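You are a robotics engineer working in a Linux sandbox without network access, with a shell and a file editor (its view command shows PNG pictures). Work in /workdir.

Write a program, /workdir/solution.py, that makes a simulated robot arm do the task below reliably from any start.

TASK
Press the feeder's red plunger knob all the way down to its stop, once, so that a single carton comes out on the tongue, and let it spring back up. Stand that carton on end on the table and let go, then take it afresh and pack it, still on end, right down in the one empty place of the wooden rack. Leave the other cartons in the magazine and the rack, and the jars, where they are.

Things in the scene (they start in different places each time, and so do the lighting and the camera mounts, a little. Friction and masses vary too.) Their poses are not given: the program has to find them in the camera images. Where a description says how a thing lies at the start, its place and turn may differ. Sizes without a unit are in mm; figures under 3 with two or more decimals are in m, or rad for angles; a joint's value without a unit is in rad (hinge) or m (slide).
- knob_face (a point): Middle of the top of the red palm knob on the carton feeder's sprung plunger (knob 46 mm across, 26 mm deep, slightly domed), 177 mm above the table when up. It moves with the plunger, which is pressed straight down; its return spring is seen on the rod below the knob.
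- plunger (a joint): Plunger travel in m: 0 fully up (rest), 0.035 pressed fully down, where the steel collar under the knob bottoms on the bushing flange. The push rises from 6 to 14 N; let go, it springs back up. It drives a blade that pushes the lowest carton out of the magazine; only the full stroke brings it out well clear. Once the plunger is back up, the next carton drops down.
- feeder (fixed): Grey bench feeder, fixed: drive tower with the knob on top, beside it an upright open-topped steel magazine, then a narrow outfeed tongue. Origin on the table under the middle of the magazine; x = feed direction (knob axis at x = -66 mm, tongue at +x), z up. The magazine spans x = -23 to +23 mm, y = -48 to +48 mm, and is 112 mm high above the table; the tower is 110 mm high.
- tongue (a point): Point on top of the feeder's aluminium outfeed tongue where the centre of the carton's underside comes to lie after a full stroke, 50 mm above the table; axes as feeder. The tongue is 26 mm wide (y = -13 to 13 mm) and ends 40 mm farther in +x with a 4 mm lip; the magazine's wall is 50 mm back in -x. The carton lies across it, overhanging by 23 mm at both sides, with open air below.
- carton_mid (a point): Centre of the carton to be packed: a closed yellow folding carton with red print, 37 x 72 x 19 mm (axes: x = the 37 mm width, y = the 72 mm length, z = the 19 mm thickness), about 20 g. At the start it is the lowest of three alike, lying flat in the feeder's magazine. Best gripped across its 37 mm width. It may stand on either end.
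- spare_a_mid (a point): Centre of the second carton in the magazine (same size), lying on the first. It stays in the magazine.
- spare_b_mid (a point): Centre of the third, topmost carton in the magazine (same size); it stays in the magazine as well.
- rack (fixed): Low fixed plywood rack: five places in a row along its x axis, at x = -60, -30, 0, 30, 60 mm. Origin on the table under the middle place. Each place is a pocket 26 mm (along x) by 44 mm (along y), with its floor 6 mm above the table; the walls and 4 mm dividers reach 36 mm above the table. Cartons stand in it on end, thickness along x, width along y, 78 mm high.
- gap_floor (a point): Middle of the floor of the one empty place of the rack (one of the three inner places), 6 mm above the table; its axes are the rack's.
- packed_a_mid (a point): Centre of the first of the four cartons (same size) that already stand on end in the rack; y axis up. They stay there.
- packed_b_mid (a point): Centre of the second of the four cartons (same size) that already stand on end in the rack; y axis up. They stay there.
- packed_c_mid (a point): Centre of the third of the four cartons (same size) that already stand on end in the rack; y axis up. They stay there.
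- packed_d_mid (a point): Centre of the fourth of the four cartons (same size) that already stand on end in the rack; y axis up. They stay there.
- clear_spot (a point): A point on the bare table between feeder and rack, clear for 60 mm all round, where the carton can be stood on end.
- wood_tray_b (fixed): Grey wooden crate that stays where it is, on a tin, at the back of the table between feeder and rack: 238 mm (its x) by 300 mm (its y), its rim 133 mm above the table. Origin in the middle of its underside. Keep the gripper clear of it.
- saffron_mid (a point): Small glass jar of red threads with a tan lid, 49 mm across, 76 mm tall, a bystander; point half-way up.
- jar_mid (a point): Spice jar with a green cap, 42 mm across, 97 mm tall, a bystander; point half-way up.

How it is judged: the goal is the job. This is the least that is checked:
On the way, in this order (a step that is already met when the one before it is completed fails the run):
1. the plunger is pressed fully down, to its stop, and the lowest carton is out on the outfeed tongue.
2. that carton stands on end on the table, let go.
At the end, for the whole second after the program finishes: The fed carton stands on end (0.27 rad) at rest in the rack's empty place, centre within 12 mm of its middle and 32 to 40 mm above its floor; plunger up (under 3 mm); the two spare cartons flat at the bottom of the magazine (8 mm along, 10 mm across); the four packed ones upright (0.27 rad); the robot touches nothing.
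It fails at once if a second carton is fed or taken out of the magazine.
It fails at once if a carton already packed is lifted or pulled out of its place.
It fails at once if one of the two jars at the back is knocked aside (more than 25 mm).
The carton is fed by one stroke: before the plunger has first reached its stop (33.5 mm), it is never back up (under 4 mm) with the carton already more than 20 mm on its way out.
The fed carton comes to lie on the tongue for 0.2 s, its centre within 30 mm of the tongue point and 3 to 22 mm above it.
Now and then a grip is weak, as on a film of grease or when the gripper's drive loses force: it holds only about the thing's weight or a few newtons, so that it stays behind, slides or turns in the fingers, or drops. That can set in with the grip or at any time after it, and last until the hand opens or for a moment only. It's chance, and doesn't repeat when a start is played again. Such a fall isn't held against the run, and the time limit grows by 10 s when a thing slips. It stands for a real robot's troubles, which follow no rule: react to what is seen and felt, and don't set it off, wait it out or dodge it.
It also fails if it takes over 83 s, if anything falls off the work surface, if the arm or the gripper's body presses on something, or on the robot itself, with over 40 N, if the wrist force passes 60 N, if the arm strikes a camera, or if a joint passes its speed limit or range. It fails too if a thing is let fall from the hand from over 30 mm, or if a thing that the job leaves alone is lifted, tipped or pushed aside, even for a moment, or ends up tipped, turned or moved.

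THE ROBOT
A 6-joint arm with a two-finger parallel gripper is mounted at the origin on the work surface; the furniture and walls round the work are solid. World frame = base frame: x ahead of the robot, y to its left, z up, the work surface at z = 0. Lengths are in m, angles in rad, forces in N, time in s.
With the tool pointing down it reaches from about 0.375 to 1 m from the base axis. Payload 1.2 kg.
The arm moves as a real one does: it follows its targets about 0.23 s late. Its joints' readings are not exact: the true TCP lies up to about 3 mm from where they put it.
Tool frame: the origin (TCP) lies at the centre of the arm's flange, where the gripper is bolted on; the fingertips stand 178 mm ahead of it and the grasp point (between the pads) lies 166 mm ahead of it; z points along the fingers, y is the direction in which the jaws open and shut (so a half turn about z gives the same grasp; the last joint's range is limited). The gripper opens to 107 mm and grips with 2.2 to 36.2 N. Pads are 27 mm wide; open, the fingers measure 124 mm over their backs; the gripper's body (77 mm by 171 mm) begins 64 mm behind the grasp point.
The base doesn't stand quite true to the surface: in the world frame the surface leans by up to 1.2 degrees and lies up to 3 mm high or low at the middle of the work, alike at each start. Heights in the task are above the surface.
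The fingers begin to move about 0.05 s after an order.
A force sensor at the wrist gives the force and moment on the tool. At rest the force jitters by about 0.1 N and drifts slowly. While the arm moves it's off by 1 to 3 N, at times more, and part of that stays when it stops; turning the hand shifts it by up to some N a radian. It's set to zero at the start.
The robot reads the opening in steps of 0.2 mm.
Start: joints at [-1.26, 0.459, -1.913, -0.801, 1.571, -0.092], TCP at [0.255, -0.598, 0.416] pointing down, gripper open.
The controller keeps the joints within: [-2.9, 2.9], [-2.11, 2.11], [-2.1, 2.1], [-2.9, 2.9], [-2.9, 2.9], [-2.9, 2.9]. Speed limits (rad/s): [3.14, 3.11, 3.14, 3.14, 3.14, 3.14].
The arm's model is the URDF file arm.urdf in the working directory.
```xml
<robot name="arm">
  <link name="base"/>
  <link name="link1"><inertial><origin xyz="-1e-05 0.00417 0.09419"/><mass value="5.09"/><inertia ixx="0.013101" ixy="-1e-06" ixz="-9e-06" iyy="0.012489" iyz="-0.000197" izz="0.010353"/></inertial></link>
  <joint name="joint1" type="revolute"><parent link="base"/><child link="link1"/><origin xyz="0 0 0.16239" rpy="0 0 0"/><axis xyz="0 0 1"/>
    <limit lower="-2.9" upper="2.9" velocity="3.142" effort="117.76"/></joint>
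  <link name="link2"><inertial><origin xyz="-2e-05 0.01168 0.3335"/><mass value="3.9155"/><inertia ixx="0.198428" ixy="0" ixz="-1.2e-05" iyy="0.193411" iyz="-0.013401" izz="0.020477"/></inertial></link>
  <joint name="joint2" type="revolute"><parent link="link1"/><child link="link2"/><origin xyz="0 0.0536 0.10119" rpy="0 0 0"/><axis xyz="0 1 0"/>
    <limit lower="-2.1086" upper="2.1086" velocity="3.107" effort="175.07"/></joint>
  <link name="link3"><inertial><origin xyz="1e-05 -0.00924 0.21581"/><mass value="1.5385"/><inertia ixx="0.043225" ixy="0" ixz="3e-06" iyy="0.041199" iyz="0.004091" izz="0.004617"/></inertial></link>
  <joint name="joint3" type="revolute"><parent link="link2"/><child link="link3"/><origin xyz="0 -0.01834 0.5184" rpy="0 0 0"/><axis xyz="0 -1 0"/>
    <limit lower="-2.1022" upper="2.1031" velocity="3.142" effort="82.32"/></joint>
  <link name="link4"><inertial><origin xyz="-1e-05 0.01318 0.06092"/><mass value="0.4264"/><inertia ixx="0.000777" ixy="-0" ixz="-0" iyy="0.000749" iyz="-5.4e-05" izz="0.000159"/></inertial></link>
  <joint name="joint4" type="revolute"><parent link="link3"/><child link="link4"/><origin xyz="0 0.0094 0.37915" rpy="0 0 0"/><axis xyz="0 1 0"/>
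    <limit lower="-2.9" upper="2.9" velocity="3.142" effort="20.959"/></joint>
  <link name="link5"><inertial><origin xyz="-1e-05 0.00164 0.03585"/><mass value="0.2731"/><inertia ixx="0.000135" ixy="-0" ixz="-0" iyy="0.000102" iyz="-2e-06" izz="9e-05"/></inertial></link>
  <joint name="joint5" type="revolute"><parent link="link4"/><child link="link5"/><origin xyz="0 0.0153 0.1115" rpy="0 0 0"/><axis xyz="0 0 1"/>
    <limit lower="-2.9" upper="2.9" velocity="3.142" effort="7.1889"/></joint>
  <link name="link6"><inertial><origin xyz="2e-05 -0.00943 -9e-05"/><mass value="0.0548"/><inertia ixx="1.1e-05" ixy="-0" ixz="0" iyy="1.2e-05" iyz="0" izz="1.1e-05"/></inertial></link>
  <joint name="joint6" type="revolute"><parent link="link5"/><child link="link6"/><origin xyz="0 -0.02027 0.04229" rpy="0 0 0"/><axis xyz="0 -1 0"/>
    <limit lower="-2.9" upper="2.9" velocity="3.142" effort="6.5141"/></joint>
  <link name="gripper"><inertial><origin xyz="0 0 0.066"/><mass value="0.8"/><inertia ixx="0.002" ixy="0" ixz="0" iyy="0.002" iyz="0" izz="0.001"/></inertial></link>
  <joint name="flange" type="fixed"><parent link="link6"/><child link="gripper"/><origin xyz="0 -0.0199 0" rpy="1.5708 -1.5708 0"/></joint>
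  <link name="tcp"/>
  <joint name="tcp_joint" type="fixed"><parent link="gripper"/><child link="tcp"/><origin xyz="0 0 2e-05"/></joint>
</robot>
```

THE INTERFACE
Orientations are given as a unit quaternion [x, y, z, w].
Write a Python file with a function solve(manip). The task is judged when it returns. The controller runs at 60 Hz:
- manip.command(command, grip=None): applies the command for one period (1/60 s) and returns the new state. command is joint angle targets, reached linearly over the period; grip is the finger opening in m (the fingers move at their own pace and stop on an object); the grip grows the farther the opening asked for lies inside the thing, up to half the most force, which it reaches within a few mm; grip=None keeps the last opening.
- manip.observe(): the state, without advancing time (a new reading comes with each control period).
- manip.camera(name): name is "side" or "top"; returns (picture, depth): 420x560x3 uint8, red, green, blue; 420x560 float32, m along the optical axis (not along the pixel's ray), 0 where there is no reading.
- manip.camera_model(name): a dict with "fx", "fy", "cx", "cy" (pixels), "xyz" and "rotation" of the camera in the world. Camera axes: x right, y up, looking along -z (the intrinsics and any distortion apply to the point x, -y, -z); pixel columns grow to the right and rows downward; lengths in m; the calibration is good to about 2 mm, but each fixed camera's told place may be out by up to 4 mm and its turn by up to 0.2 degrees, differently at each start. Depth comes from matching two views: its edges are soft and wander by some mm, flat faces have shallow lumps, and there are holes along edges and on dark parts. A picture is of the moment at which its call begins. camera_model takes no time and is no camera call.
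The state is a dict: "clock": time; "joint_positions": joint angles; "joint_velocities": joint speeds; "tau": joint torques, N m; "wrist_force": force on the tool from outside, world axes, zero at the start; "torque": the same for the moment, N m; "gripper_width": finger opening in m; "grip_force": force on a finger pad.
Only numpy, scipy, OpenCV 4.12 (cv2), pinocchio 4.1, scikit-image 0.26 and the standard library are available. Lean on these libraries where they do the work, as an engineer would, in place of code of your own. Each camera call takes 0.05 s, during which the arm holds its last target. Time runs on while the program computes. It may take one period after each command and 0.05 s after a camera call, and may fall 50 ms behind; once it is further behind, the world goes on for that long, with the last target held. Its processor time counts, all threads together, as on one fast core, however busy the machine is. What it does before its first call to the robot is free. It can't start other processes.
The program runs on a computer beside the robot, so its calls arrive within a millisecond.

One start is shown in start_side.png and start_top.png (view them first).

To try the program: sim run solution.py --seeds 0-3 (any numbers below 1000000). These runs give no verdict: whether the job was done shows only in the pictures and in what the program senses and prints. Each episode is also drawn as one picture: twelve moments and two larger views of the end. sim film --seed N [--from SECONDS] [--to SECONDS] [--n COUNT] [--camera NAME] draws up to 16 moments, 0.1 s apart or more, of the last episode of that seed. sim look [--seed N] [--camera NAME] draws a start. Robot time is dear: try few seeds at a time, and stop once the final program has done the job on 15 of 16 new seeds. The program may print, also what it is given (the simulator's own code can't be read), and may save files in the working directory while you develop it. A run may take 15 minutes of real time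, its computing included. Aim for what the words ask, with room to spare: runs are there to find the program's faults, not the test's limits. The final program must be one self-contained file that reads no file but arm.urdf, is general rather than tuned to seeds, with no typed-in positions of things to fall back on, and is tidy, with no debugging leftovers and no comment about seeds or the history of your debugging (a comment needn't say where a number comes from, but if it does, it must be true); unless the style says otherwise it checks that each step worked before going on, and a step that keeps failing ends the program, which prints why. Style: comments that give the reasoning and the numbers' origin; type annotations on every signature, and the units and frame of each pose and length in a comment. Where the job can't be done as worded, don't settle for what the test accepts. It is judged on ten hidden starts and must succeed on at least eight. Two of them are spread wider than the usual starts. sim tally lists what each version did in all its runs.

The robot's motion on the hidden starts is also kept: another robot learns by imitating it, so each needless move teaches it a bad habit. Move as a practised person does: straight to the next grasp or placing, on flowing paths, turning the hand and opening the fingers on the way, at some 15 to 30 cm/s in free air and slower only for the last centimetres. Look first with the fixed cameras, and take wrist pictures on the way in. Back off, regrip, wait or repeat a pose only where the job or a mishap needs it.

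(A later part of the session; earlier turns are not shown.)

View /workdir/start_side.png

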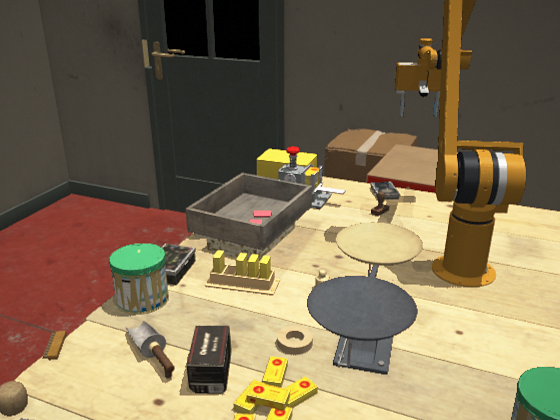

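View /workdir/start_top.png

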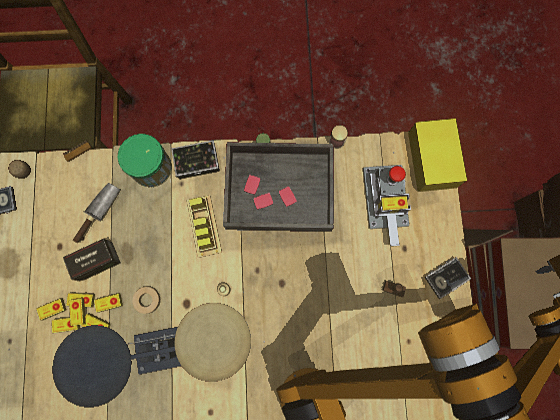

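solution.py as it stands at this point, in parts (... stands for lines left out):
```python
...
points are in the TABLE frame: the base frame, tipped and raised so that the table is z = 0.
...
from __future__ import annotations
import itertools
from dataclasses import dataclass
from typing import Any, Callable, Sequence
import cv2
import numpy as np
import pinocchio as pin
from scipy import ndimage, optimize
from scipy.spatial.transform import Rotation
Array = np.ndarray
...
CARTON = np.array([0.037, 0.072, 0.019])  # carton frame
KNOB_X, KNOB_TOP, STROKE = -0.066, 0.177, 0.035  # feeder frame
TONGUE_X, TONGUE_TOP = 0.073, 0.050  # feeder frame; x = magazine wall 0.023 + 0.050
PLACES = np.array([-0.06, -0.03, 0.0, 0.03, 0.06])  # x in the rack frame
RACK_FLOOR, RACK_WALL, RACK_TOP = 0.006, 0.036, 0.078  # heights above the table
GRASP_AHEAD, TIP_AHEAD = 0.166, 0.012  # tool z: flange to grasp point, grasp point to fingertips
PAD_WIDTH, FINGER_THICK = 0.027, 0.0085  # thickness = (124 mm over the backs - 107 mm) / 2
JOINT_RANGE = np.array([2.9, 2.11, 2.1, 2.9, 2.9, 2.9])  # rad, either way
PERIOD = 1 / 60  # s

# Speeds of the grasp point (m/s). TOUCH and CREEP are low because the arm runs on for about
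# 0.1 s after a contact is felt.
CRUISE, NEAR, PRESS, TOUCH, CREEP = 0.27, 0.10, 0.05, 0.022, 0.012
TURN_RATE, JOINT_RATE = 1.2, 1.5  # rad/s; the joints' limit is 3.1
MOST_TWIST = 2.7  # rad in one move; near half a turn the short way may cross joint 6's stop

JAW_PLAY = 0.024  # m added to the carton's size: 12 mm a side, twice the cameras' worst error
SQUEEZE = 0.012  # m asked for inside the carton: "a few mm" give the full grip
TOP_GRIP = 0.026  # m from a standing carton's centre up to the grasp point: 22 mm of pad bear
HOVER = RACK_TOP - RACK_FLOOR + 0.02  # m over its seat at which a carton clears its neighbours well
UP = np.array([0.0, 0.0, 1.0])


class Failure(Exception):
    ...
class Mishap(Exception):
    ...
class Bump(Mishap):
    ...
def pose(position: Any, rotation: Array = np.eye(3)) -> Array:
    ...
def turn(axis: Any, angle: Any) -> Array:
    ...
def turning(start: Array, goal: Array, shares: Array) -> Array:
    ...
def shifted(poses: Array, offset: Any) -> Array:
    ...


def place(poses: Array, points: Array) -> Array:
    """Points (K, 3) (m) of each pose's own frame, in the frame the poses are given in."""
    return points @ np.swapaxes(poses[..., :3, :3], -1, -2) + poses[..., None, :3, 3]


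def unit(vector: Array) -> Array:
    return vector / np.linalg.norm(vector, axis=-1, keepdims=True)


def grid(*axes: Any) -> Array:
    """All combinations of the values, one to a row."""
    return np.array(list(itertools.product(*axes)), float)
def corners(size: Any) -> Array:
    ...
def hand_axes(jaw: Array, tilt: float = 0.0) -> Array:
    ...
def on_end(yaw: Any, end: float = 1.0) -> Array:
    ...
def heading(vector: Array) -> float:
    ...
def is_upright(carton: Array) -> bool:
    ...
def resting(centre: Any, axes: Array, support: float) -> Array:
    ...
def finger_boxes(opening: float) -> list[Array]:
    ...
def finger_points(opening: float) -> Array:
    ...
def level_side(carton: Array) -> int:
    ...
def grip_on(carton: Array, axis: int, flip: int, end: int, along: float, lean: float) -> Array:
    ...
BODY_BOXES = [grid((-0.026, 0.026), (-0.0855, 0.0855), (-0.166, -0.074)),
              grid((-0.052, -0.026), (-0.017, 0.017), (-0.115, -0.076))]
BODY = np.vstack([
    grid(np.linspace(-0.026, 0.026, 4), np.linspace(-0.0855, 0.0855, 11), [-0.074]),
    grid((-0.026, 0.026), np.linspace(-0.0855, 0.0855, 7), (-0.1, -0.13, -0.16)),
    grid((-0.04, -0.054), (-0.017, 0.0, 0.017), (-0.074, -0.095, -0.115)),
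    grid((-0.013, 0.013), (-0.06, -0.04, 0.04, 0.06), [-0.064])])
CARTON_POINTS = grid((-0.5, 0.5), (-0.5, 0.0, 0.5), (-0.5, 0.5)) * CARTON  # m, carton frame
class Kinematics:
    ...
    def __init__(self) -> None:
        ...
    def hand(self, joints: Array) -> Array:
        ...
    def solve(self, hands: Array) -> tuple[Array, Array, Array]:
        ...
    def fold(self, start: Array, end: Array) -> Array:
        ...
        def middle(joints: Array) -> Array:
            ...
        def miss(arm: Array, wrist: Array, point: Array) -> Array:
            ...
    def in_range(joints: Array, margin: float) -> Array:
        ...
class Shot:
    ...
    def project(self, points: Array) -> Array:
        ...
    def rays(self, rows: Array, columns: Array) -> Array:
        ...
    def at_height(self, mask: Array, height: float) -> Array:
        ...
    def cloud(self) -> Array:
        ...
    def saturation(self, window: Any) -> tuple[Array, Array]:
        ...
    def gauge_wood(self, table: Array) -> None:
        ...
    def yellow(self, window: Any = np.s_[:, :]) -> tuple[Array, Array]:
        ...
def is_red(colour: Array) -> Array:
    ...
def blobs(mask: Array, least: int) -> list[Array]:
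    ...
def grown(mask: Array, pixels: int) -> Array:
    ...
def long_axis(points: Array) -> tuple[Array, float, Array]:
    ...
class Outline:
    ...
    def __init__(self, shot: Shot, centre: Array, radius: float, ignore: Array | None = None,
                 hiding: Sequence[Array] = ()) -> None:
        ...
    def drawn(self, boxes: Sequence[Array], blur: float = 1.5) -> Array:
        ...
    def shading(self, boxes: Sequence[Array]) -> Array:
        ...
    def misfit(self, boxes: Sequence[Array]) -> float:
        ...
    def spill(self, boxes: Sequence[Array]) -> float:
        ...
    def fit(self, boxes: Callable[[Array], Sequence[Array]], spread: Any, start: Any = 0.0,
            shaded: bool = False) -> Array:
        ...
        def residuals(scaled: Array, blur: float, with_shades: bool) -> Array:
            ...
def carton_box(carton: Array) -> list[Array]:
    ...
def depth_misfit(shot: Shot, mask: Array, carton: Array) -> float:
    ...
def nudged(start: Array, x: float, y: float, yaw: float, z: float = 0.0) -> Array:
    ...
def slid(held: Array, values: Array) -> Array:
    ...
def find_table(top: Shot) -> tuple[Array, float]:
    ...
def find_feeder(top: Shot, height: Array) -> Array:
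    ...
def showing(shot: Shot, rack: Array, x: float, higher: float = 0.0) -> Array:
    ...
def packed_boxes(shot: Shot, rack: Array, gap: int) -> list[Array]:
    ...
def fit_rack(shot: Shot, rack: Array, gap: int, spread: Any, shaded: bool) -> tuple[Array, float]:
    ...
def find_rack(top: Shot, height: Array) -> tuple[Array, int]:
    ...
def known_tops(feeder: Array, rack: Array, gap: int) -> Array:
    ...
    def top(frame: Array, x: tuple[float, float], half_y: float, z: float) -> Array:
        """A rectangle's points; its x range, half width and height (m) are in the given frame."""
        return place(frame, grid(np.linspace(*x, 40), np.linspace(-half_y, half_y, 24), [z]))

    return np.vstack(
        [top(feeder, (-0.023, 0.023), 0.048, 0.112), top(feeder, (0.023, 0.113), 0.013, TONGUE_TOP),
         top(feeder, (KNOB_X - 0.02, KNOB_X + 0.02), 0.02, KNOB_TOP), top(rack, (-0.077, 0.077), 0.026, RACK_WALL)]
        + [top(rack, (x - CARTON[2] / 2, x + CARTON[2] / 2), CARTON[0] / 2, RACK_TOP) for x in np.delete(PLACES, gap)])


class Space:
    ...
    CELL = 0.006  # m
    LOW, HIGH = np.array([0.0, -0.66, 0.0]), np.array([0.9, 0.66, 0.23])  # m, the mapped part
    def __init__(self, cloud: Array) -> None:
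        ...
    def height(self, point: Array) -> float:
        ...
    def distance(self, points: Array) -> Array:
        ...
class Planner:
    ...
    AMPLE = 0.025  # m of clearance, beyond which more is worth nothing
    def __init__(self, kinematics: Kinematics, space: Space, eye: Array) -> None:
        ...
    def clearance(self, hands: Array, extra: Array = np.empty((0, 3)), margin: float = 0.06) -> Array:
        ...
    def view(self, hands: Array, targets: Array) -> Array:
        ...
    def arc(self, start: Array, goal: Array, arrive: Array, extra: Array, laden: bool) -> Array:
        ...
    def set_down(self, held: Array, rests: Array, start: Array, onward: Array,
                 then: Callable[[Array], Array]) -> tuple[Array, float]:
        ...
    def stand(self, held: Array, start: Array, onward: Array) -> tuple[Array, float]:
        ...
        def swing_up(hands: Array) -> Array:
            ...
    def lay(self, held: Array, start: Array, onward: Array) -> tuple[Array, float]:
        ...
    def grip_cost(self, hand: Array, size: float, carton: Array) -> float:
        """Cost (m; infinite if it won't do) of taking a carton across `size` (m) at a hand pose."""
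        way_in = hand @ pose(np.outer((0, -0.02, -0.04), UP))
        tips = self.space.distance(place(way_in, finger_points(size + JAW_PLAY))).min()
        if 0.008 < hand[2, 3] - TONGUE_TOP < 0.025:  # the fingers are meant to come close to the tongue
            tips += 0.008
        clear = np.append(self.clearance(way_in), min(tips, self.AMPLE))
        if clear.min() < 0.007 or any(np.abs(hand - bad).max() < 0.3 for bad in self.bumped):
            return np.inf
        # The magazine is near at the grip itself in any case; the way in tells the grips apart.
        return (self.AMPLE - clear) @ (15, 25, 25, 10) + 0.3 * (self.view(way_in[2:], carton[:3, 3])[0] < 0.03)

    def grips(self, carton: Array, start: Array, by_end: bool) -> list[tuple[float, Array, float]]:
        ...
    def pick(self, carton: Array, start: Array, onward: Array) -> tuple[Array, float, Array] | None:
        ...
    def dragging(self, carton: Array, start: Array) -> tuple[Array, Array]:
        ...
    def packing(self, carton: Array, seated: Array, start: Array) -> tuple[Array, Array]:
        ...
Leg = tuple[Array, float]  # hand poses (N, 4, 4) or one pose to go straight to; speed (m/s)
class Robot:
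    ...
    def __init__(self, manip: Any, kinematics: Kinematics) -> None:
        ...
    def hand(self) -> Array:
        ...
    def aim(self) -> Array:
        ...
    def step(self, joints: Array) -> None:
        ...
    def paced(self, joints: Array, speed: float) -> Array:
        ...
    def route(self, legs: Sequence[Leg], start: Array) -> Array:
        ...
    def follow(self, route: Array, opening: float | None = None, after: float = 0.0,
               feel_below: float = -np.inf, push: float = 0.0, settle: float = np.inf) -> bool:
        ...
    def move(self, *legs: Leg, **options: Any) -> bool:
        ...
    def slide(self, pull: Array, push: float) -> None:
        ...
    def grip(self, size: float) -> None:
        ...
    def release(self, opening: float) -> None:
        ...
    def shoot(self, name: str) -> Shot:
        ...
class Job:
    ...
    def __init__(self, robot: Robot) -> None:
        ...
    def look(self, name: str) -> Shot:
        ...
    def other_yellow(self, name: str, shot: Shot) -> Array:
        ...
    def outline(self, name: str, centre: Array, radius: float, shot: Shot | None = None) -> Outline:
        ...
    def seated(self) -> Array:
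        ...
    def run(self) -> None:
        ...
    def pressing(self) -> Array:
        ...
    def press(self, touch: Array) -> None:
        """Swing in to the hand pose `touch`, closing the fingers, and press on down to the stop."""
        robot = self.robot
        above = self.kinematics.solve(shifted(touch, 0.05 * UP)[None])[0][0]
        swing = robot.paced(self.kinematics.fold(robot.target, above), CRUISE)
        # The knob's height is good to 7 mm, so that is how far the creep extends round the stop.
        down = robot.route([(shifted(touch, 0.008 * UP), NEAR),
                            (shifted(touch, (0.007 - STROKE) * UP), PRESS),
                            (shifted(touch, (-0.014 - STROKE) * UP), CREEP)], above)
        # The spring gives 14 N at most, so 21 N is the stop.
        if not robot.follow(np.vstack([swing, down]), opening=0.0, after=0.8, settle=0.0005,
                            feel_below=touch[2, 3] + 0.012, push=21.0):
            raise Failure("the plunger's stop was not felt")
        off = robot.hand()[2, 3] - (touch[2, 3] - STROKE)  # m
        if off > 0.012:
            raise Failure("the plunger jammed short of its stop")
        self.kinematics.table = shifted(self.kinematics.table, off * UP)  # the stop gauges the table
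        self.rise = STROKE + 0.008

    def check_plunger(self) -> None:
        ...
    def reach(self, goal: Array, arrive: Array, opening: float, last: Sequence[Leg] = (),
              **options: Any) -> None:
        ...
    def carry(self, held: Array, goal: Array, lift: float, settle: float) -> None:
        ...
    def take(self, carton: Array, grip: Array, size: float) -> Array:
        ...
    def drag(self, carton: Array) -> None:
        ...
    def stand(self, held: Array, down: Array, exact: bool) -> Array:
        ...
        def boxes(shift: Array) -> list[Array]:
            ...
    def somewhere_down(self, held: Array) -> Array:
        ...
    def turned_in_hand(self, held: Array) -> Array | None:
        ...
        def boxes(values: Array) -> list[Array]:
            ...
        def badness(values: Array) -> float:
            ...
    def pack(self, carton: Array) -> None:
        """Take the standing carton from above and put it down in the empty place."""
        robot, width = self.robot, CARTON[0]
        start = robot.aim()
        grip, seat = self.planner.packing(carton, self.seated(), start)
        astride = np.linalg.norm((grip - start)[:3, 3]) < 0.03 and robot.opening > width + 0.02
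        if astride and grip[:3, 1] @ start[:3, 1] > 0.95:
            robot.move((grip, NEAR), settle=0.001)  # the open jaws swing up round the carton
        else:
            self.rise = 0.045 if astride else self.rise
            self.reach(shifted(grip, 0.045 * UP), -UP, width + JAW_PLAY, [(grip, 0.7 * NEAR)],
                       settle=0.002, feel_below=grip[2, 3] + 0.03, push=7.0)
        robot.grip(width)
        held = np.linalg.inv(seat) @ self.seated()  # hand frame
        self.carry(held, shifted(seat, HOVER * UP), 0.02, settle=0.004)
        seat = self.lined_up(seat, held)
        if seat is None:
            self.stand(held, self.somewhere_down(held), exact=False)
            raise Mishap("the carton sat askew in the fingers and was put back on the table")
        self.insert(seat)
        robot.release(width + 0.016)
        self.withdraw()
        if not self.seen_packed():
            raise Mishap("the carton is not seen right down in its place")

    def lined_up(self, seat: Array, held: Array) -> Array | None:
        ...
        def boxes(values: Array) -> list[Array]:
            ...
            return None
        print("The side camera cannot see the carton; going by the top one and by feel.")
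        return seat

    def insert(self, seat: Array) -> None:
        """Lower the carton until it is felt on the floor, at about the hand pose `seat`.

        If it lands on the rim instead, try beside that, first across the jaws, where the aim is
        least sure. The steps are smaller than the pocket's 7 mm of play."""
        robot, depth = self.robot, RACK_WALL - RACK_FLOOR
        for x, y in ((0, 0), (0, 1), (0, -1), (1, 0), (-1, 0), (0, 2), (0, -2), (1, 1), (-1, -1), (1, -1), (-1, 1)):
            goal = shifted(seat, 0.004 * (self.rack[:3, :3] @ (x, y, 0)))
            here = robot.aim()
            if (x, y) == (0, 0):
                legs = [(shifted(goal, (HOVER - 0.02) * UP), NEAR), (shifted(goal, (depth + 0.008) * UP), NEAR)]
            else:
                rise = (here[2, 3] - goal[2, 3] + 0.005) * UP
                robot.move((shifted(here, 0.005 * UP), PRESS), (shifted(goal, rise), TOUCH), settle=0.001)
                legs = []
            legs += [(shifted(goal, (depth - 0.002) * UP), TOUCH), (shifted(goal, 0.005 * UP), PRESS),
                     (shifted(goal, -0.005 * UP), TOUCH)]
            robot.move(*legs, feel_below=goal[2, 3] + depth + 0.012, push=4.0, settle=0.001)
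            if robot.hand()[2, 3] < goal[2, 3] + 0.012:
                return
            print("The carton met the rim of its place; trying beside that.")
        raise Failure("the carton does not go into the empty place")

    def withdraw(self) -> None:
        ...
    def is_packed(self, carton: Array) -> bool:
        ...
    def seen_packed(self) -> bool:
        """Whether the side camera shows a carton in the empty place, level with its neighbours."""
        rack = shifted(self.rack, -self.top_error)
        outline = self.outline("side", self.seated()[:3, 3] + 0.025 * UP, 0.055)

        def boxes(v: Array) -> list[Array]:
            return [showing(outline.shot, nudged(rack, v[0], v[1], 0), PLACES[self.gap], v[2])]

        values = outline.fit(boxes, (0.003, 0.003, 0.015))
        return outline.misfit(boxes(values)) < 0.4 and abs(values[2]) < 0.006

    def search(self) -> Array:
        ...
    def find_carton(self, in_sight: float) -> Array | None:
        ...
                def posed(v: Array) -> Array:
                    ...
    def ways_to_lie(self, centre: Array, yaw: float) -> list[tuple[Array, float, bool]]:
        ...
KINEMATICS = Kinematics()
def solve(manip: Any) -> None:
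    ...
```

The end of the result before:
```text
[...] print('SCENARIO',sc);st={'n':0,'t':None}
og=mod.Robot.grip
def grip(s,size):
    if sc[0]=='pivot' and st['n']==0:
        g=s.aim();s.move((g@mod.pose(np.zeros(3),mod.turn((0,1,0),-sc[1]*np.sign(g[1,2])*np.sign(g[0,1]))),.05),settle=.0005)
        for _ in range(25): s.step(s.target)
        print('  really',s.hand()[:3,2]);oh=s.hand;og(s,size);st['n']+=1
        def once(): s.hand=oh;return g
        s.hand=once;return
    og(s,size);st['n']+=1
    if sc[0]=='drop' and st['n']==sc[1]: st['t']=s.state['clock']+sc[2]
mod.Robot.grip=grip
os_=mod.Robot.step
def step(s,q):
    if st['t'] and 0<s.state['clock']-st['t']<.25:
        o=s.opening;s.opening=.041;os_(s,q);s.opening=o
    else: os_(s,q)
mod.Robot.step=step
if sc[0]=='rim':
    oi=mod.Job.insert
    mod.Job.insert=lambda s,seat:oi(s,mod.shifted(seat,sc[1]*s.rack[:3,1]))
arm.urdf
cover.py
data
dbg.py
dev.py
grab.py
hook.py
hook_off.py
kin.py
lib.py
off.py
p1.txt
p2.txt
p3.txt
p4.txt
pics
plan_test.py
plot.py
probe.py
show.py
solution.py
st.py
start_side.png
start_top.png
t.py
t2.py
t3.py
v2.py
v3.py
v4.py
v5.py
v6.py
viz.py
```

```bash
cd /workdir && python - <<'E'
s=open('solution.py').read()
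def r(a,b):
    global s
    assert s.count(a)==1,a
    s=s.replace(a,b)
r("# m added to the carton's size: 12 mm a side, twice the cameras' worst error","# m added to the carton's size: 12 mm a side, more than the cameras' errors")
r("try beside that, first across the jaws, where the aim is\n        least sure.","try beside that, first the way the jaws shut, where the aim\n        is least sure.")
r("# The knob's height is good to 7 mm, so that is how far the creep extends round the stop.","# The knob's height is good to 7 mm: the creep starts that far short of the stop, and may\n        # go twice as far past it, as the arm yields under the load.")
r("""        astride = np.linalg.norm((grip - start)[:3, 3]) < 0.03 and robot.opening > width + 0.02
        if astride and grip[:3, 1] @ start[:3, 1] > 0.95:""","""        astride = np.linalg.norm((grip - start)[:3, 3]) < 0.03
        if astride and robot.opening > width + 0.02 and grip[:3, 1] @ start[:3, 1] > 0.95:""")
r("abs(values[2]) < 0.006\n","abs(values[2]) < 0.008\n")
r("""         top(feeder, (KNOB_X - 0.02, KNOB_X + 0.02), 0.02, KNOB_TOP), top(rack, (-0.077, 0.077), 0.026, RACK_WALL)]
        + [top(rack, (x - CARTON[2] / 2, x + CARTON[2] / 2), CARTON[0] / 2, RACK_TOP) for x in np.delete(PLACES, gap)])""",
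"""         top(feeder, (KNOB_X - 0.02, KNOB_X + 0.02), 0.02, KNOB_TOP),
         top(rack, (-0.077, 0.077), 0.026, RACK_WALL)]
        + [top(rack, (x - CARTON[2] / 2, x + CARTON[2] / 2), CARTON[0] / 2, RACK_TOP)
           for x in np.delete(PLACES, gap)])""")
open('solution.py','w').write(s)
E
awk 'length>110{print FILENAME": "FNR": "$0}' solution.py
```

```text
solution.py: 610:                                          span * np.array([0.15, 0.3, 0.6]), (-0.06, -0.025, 0, 0.025, 0.05, 0.09))])
solution.py: 661:             return np.min([self.clearance(hands @ pose(np.zeros(3), turn((0, 1, 0), -share * tilts)), margin=0.04)
solution.py: 689:         return (self.AMPLE - clear) @ (15, 25, 25, 10) + 0.3 * (self.view(way_in[2:], carton[:3, 3])[0] < 0.03)
solution.py: 702:             choices = [(across, along, degrees) for along in (0.022, 0.03) for degrees in (0, 20, 30, 37, 45, 55)]
solution.py: 742:         hands = np.array([pose(top + along * carton[:3, 1], hand_axes(turn(UP, heading(start[:3, 1]) + yaw)[:, 0]))
solution.py: 749:             rubbing = np.maximum(0.01 - self.space.distance(place(carton, CARTON_POINTS) + steps[1:, None]), 0)
solution.py: 751:             cost = 5 * (self.AMPLE - clear) + np.repeat((0, 0.02, 0.02), len(hands) // 3) + rubbing.sum() - room
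solution.py: 764:         for flip, flip_seat, degrees in itertools.product((0, np.pi), (0, np.pi), (0, 8, -8, 15, -15, 22, -22)):
solution.py: 1175:         slid_far = np.linalg.norm(unturned[:3]) > far and (abs(best[3]) > 0.12 or np.linalg.norm(best[:3]) > far)
solution.py: 1233:         for x, y in ((0, 0), (0, 1), (0, -1), (1, 0), (-1, 0), (0, 2), (0, -2), (1, 1), (-1, -1), (1, -1), (-1, 1)):
solution.py: 1237:                 legs = [(shifted(goal, (HOVER - 0.02) * UP), NEAR), (shifted(goal, (depth + 0.008) * UP), NEAR)]
solution.py: 1254:         self.robot.move((shifted(start, rise / 2 * UP), NEAR), (shifted(start, rise * UP), 2 * NEAR), settle=0.01)
solution.py: 1323:                 carton = posed(outline.fit(lambda v: carton_box(posed(v)), (0.01, 0.01, 0.3, 0.2 if leaning else 1e-4)))
solution.py: 1325:                 misfit = outline.misfit(carton_box(carton)) + 8 * depth_misfit(shot, blob, carton) + 0.08 * leaning
```

```bash
cd /workdir && python - <<'E'
s=open('solution.py').read()
def r(a,b):
    global s
    assert s.count(a)==1,a
    s=s.replace(a,b)
r("span * np.array([0.15, 0.3, 0.6]), (-0.06,","span * np.array([0.15, 0.3, 0.6]),\n                                         (-0.06,")
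r("""            return np.min([self.clearance(hands @ pose(np.zeros(3), turn((0, 1, 0), -share * tilts)), margin=0.04)
                           for share in (0.25, 0.5, 0.75, 1.0)], 0)""","""            swings = [pose(np.zeros(3), turn((0, 1, 0), -share * tilts)) for share in (0.25, 0.5, 0.75, 1.0)]
            return np.min([self.clearance(hands @ swing, margin=0.04) for swing in swings], 0)""")
r("""        # The magazine is near at the grip itself in any case; the way in tells the grips apart.
        return (self.AMPLE - clear) @ (15, 25, 25, 10) + 0.3 * (self.view(way_in[2:], carton[:3, 3])[0] < 0.03)""",
"""        hidden = self.view(way_in[2:], carton[:3, 3])[0] < 0.03
        # The magazine is near at the grip itself in any case; the way in tells the grips apart.
        return (self.AMPLE - clear) @ (15, 25, 25, 10) + 0.3 * hidden""")
r("for along in (0.022, 0.03) for degrees in (0, 20,","for along in (0.022, 0.03)\n                       for degrees in (0, 20,")
r("""        hands = np.array([pose(top + along * carton[:3, 1], hand_axes(turn(UP, heading(start[:3, 1]) + yaw)[:, 0]))
                          for along in (0, -0.025, 0.025) for yaw in np.radians(np.arange(-90, 91, 15))])""",
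"""        jaws = turn(UP, heading(start[:3, 1]) + np.radians(np.arange(-90, 91, 15)))[:, :, 0]
        hands = np.array([pose(top + along * carton[:3, 1], hand_axes(jaw))
                          for along in (0, -0.025, 0.025) for jaw in jaws])
        off_centre = np.repeat((0, 0.02, 0.02), len(jaws))  # pulled by one end, it tends to slew""")
r("""            rubbing = np.maximum(0.01 - self.space.distance(place(carton, CARTON_POINTS) + steps[1:, None]), 0)""",
"""            swept = place(carton, CARTON_POINTS) + steps[1:, None]
            rubbing = np.maximum(0.01 - self.space.distance(swept), 0)""")
r("np.repeat((0, 0.02, 0.02), len(hands) // 3) + rubbing","off_centre + rubbing")
r("""        for flip, flip_seat, degrees in itertools.product((0, np.pi), (0, np.pi), (0, 8, -8, 15, -15, 22, -22)):""","""        for flip, flip_seat, degrees in grid((0, np.pi), (0, np.pi), (0, 8, -8, 15, -15, 22, -22)):""")
r("""        slid_far = np.linalg.norm(unturned[:3]) > far and (abs(best[3]) > 0.12 or np.linalg.norm(best[:3]) > far)""",
"""        slid_far = (np.linalg.norm(unturned[:3]) > far
                    and (abs(best[3]) > 0.12 or np.linalg.norm(best[:3]) > far))""")
r("(0, 2), (0, -2), (1, 1),","(0, 2), (0, -2),\n                     (1, 1),")
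r("-0.02) * UP), NEAR), (shifted" if False else "(HOVER - 0.02) * UP), NEAR), (shifted","(HOVER - 0.02) * UP), NEAR),\n                        (shifted")
r("2 * NEAR), settle=0.01)","2 * NEAR),\n                        settle=0.01)")
r("""                carton = posed(outline.fit(lambda v: carton_box(posed(v)), (0.01, 0.01, 0.3, 0.2 if leaning else 1e-4)))""",
"""                spread = (0.01, 0.01, 0.3, 0.2 if leaning else 1e-4)
                carton = posed(outline.fit(lambda v: carton_box(posed(v)), spread))""")
r("""misfit = outline.misfit(carton_box(carton)) + 8 * depth_misfit(shot, blob, carton) + 0.08 * leaning""",
"""misfit = (outline.misfit(carton_box(carton)) + 8 * depth_misfit(shot, blob, carton)
                          + 0.08 * leaning)""")
r("def unit(vector: Array) -> Array:\n","def unit(vector: Array) -> Array:\n")
open('solution.py','w').write(s)
E
awk 'length>110{print FILENAME": "FNR": "$0}' solution.py; export OMP_NUM_THREADS=1; sim run dev.py --seeds 1-2
```

```text
seed 1: ran (42.6 s, 1.42 s of it while the program computed)
  peaks (forces smoothed over 0.04 s; joint_speed as a share of its limit): {'wrist_N': 24.25, 'joint_speed': 0.47}
  printed:
    SCENARIO ('drop', 1, 0.5)
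     6.5 guarded True [ 514.2 -188.3  154.9] over 14.9
    At 10.5 s the carton slipped out of the fingers.
     10.9 found None
     12.1 found (array([ 0.3624, -0.1446,  0.0095]), array([ 0., -0.,  1.]), 'yaw 175')
    The carton lies hemmed in; drawing it into the open.
     14.8 guarded True [ 364.  -119.4   29.9] over 6.9
     18.4 found None
     19.7 found (array([ 0.3553, -0.127 ,  0.0095]), array([ 0., -0.,  1.]), 'yaw 177')
     22.7 fit turned_in_hand [0. 0. 0. 0.] mf 1.00 n 0 sp 0
     23.8 guarded True [ 319.9 -119.9   16.5] over 2.5
    At 24.0 s the carton had to be laid down for a better grip.
     25.2 found None
     26.4 found None
     28.1 found (array([ 0.3207, -0.1138,  0.0095]), array([0., 0., 1.]), 'yaw 176')
     32.7 fit turned_in_hand [-1.  -2.   7.1 10.4] mf 0.14 n 81 sp 2
     33.5 guarded True [ 315.6 -100.9   65.2] over 19.2
     33.8 fit <genexpr> [-3.1  6.6] mf 0.17 n 78 sp 3
     33.8 fit <genexpr> [-0.3  5.6] mf 0.15 n 102 sp 4
     38.2 fit <genexpr> [ 3.3 -0.9 -4.5  0. ] mf 0.14 n 177 sp 4
     40.2 guarded True [507.4 395.9  66.6] over 8.1
     41.2 fit seen_packed [-0.   0.2 -0.6] mf 0.06 n 100 sp 4
    Done: the carton stands in the rack's empty place.
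    key 0575
seed 2: ran (43.8 s, 2.12 s of it while the program computed)
  peaks (forces smoothed over 0.04 s; joint_speed as a share of its limit): {'wrist_N': 24.08, 'joint_speed': 0.39}
  printed:
    SCENARIO ('drop', 2, 2.4)
     6.4 guarded True [ 509.3 -246.4  154.7] over 14.7
     11.3 fit turned_in_hand [ 2.1  0.  -1.4 -0.1] mf 0.08 n 43 sp 2
     12.3 guarded True [334.9 -55.5  58.3] over 12.3
     12.6 fit <genexpr> [0. 2.] mf 0.05 n 72 sp 2
     12.6 fit <genexpr> [1.1 2. ] mf 0.10 n 97 sp 5
    At 16.9 s the carton slipped out of the fingers.
     17.2 fit seen_packed [ -4.6   3.2 -19.4] mf 0.20 n 173 sp 23
     17.3 found None
     18.8 found (array([0.529 , 0.3972, 0.0545]), array([-1., -0.,  0.]), 'yaw -149')
    At 21.8 s the carton slipped out of the fingers.
     22.5 fit seen_packed [ -2.9   4.2 -18.8] mf 0.14 n 166 sp 22
     22.5 found None
     23.9 found (array([0.529 , 0.3968, 0.0545]), array([-1., -0.,  0.]), 'yaw -160')
    At 26.9 s the carton slipped out of the fingers.
     27.6 fit seen_packed [ -3.7   3.7 -17.8] mf 0.08 n 165 sp 10
     27.6 found None
     29.1 found (array([0.5295, 0.3974, 0.0545]), array([-1., -0.,  0.]), 'yaw -157')
    At 32.2 s the carton slipped out of the fingers.
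     32.8 fit seen_packed [ -1.7   4.7 -17.9] mf 0.16 n 167 sp 22
     32.9 found None
     34.3 found (array([0.5295, 0.3966, 0.0545]), array([-1.,  0.,  0.]), 'yaw -162')
    At 37.2 s the carton slipped out of the fingers.
     37.9 fit seen_packed [ -1.8   4.9 -16.6] mf 0.12 n 166 sp 17
     38.0 found None
     39.4 found (array([0.5307, 0.3973, 0.0545]), array([-1., -0.,  0.]), 'yaw -158')
    At 42.4 s the carton slipped out of the fingers.
    Stopped: the carton could not be packed in six tries.
    key 5360
seed 1 drawn, picture: /workdir/pics/film_57_1.png
seed 2 drawn, picture: /workdir/pics/film_57_2.png
2 run
```

View /workdir/pics/film_57_2.png

```bash
cd /workdir && sim film --seed 2 --from 16.4 --to 22.5 --n 16 --camera side; cat show.py plot.py
```

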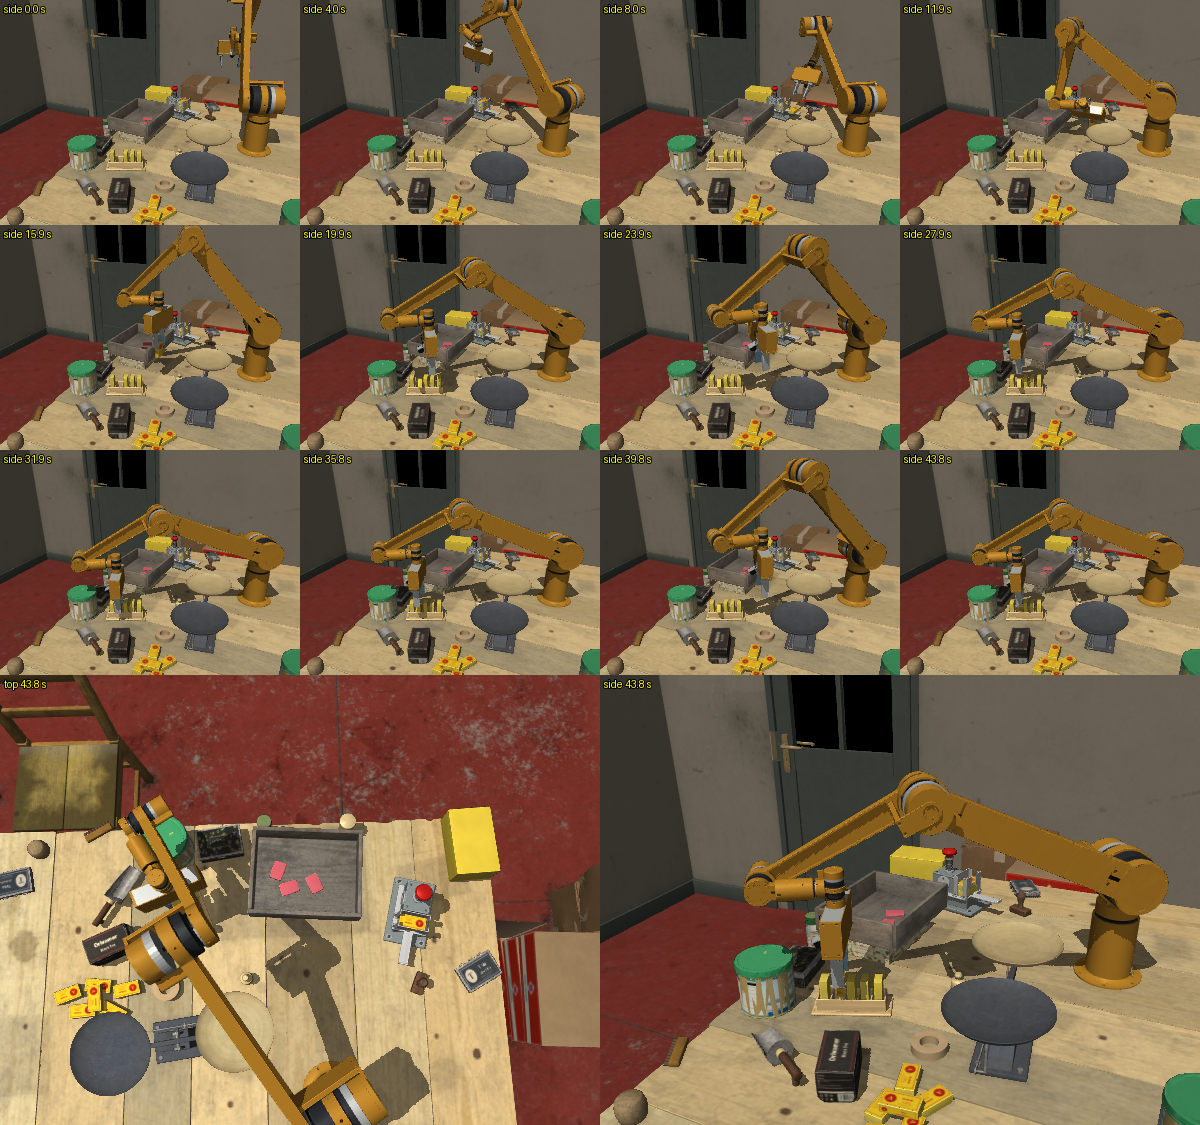

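```text
picture: /workdir/pics/part_4_2.png
import sys,pickle,cv2,numpy as np
rows=[]
for k in sys.argv[1:]:
    L,F,S,T=pickle.load(open('data/run_%s.pkl'%k,'rb'));t=[]
    for c,n,im,px,seen,bx,mf in F:
        if not len(px): continue
        lo=px.min(0).astype(int)-4;w=int((px.max(0)-px.min(0)).max())+8;z=260/w
        A=np.array([[z,0,-(lo[0]-.5)*z-.5],[0,z,-(lo[1]-.5)*z-.5]])
        m=np.full(im.shape,(90,0,0),'u1');m[px[:,1].astype(int),px[:,0].astype(int)]=(seen*255)[:,None]
        p=[]
        for I in(im[...,::-1].copy(),m):
            J=cv2.warpAffine(I,A,(260,260),flags=0)
            for b in bx: cv2.polylines(J,[cv2.convexHull((b@A[:,:2].T+A[:,2]).astype('i4'))],True,(255,0,255))
            p.append(J)
        cv2.putText(p[1],'%s %.1f %s %.2f'%(k,c,n[:10],mf),(2,15),0,.5,(0,255,0));t.append(np.vstack(p))
    while len(t)%7: t.append(t[0]*0)
    rows+=[np.hstack(t[i:i+7]) for i in range(0,len(t),7)]
cv2.imwrite('pics/a.png',np.vstack(rows))
import sys,pickle,cv2,numpy as np
from solution import *
L,F,S,T=pickle.load(open('data/run_%s.pkl'%sys.argv[1],'rb'));K=Kinematics();K.table=T
t=np.array([l[2]['clock'] for l in L]);P=np.array([K.hand(l[2]['joint_positions'])[:3,3] for l in L])
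v=np.linalg.norm(P[4:]-P[:-4],axis=1)/(t[4:]-t[:-4]);v=np.pad(v,2)
Fo=np.array([l[2]['wrist_force'] for l in L]);w=np.array([l[2]['gripper_width'] for l in L]);g=np.array([l[2]['grip_force'] for l in L])
W=1900;im=np.full((1200,W,3),255,'u1');sx=W/t[-1]
def pl(k,y,lo,hi,c,name,st):
    cv2.putText(im,'%s %g..%g'%(name,lo,hi),(5,k*300+20),0,.6,(0,0,0))
    for a in np.arange(lo,hi,st): yy=int(k*300+300-(a-lo)/(hi-lo)*300);cv2.line(im,(0,yy),(W,yy),(225,225,225))
    cv2.polylines(im,[np.c_[t*sx,k*300+300-(y-lo)/(hi-lo)*300].astype('i4')],False,c)
for s in range(int(t[-1])+1): cv2.line(im,(int(s*sx),0),(int(s*sx),1200),(225,225,225));cv2.putText(im,str(s),(int(s*sx),1195),0,.5,(0,0,0))
pl(0,v,0,.5,(0,0,0),'speed',.1);pl(1,P[:,2],0,.3,(0,0,0),'z',.05)
for i,c in enumerate([(0,0,255),(0,160,0),(255,0,0)]): pl(2,Fo[:,i],-5,25,c,'F',5)
pl(3,w*1e3,0,110,(0,0,0),'w,g',10);pl(3,g,0,110,(0,0,255),'w,g',10)
cv2.imwrite('pics/b.png',im)
```

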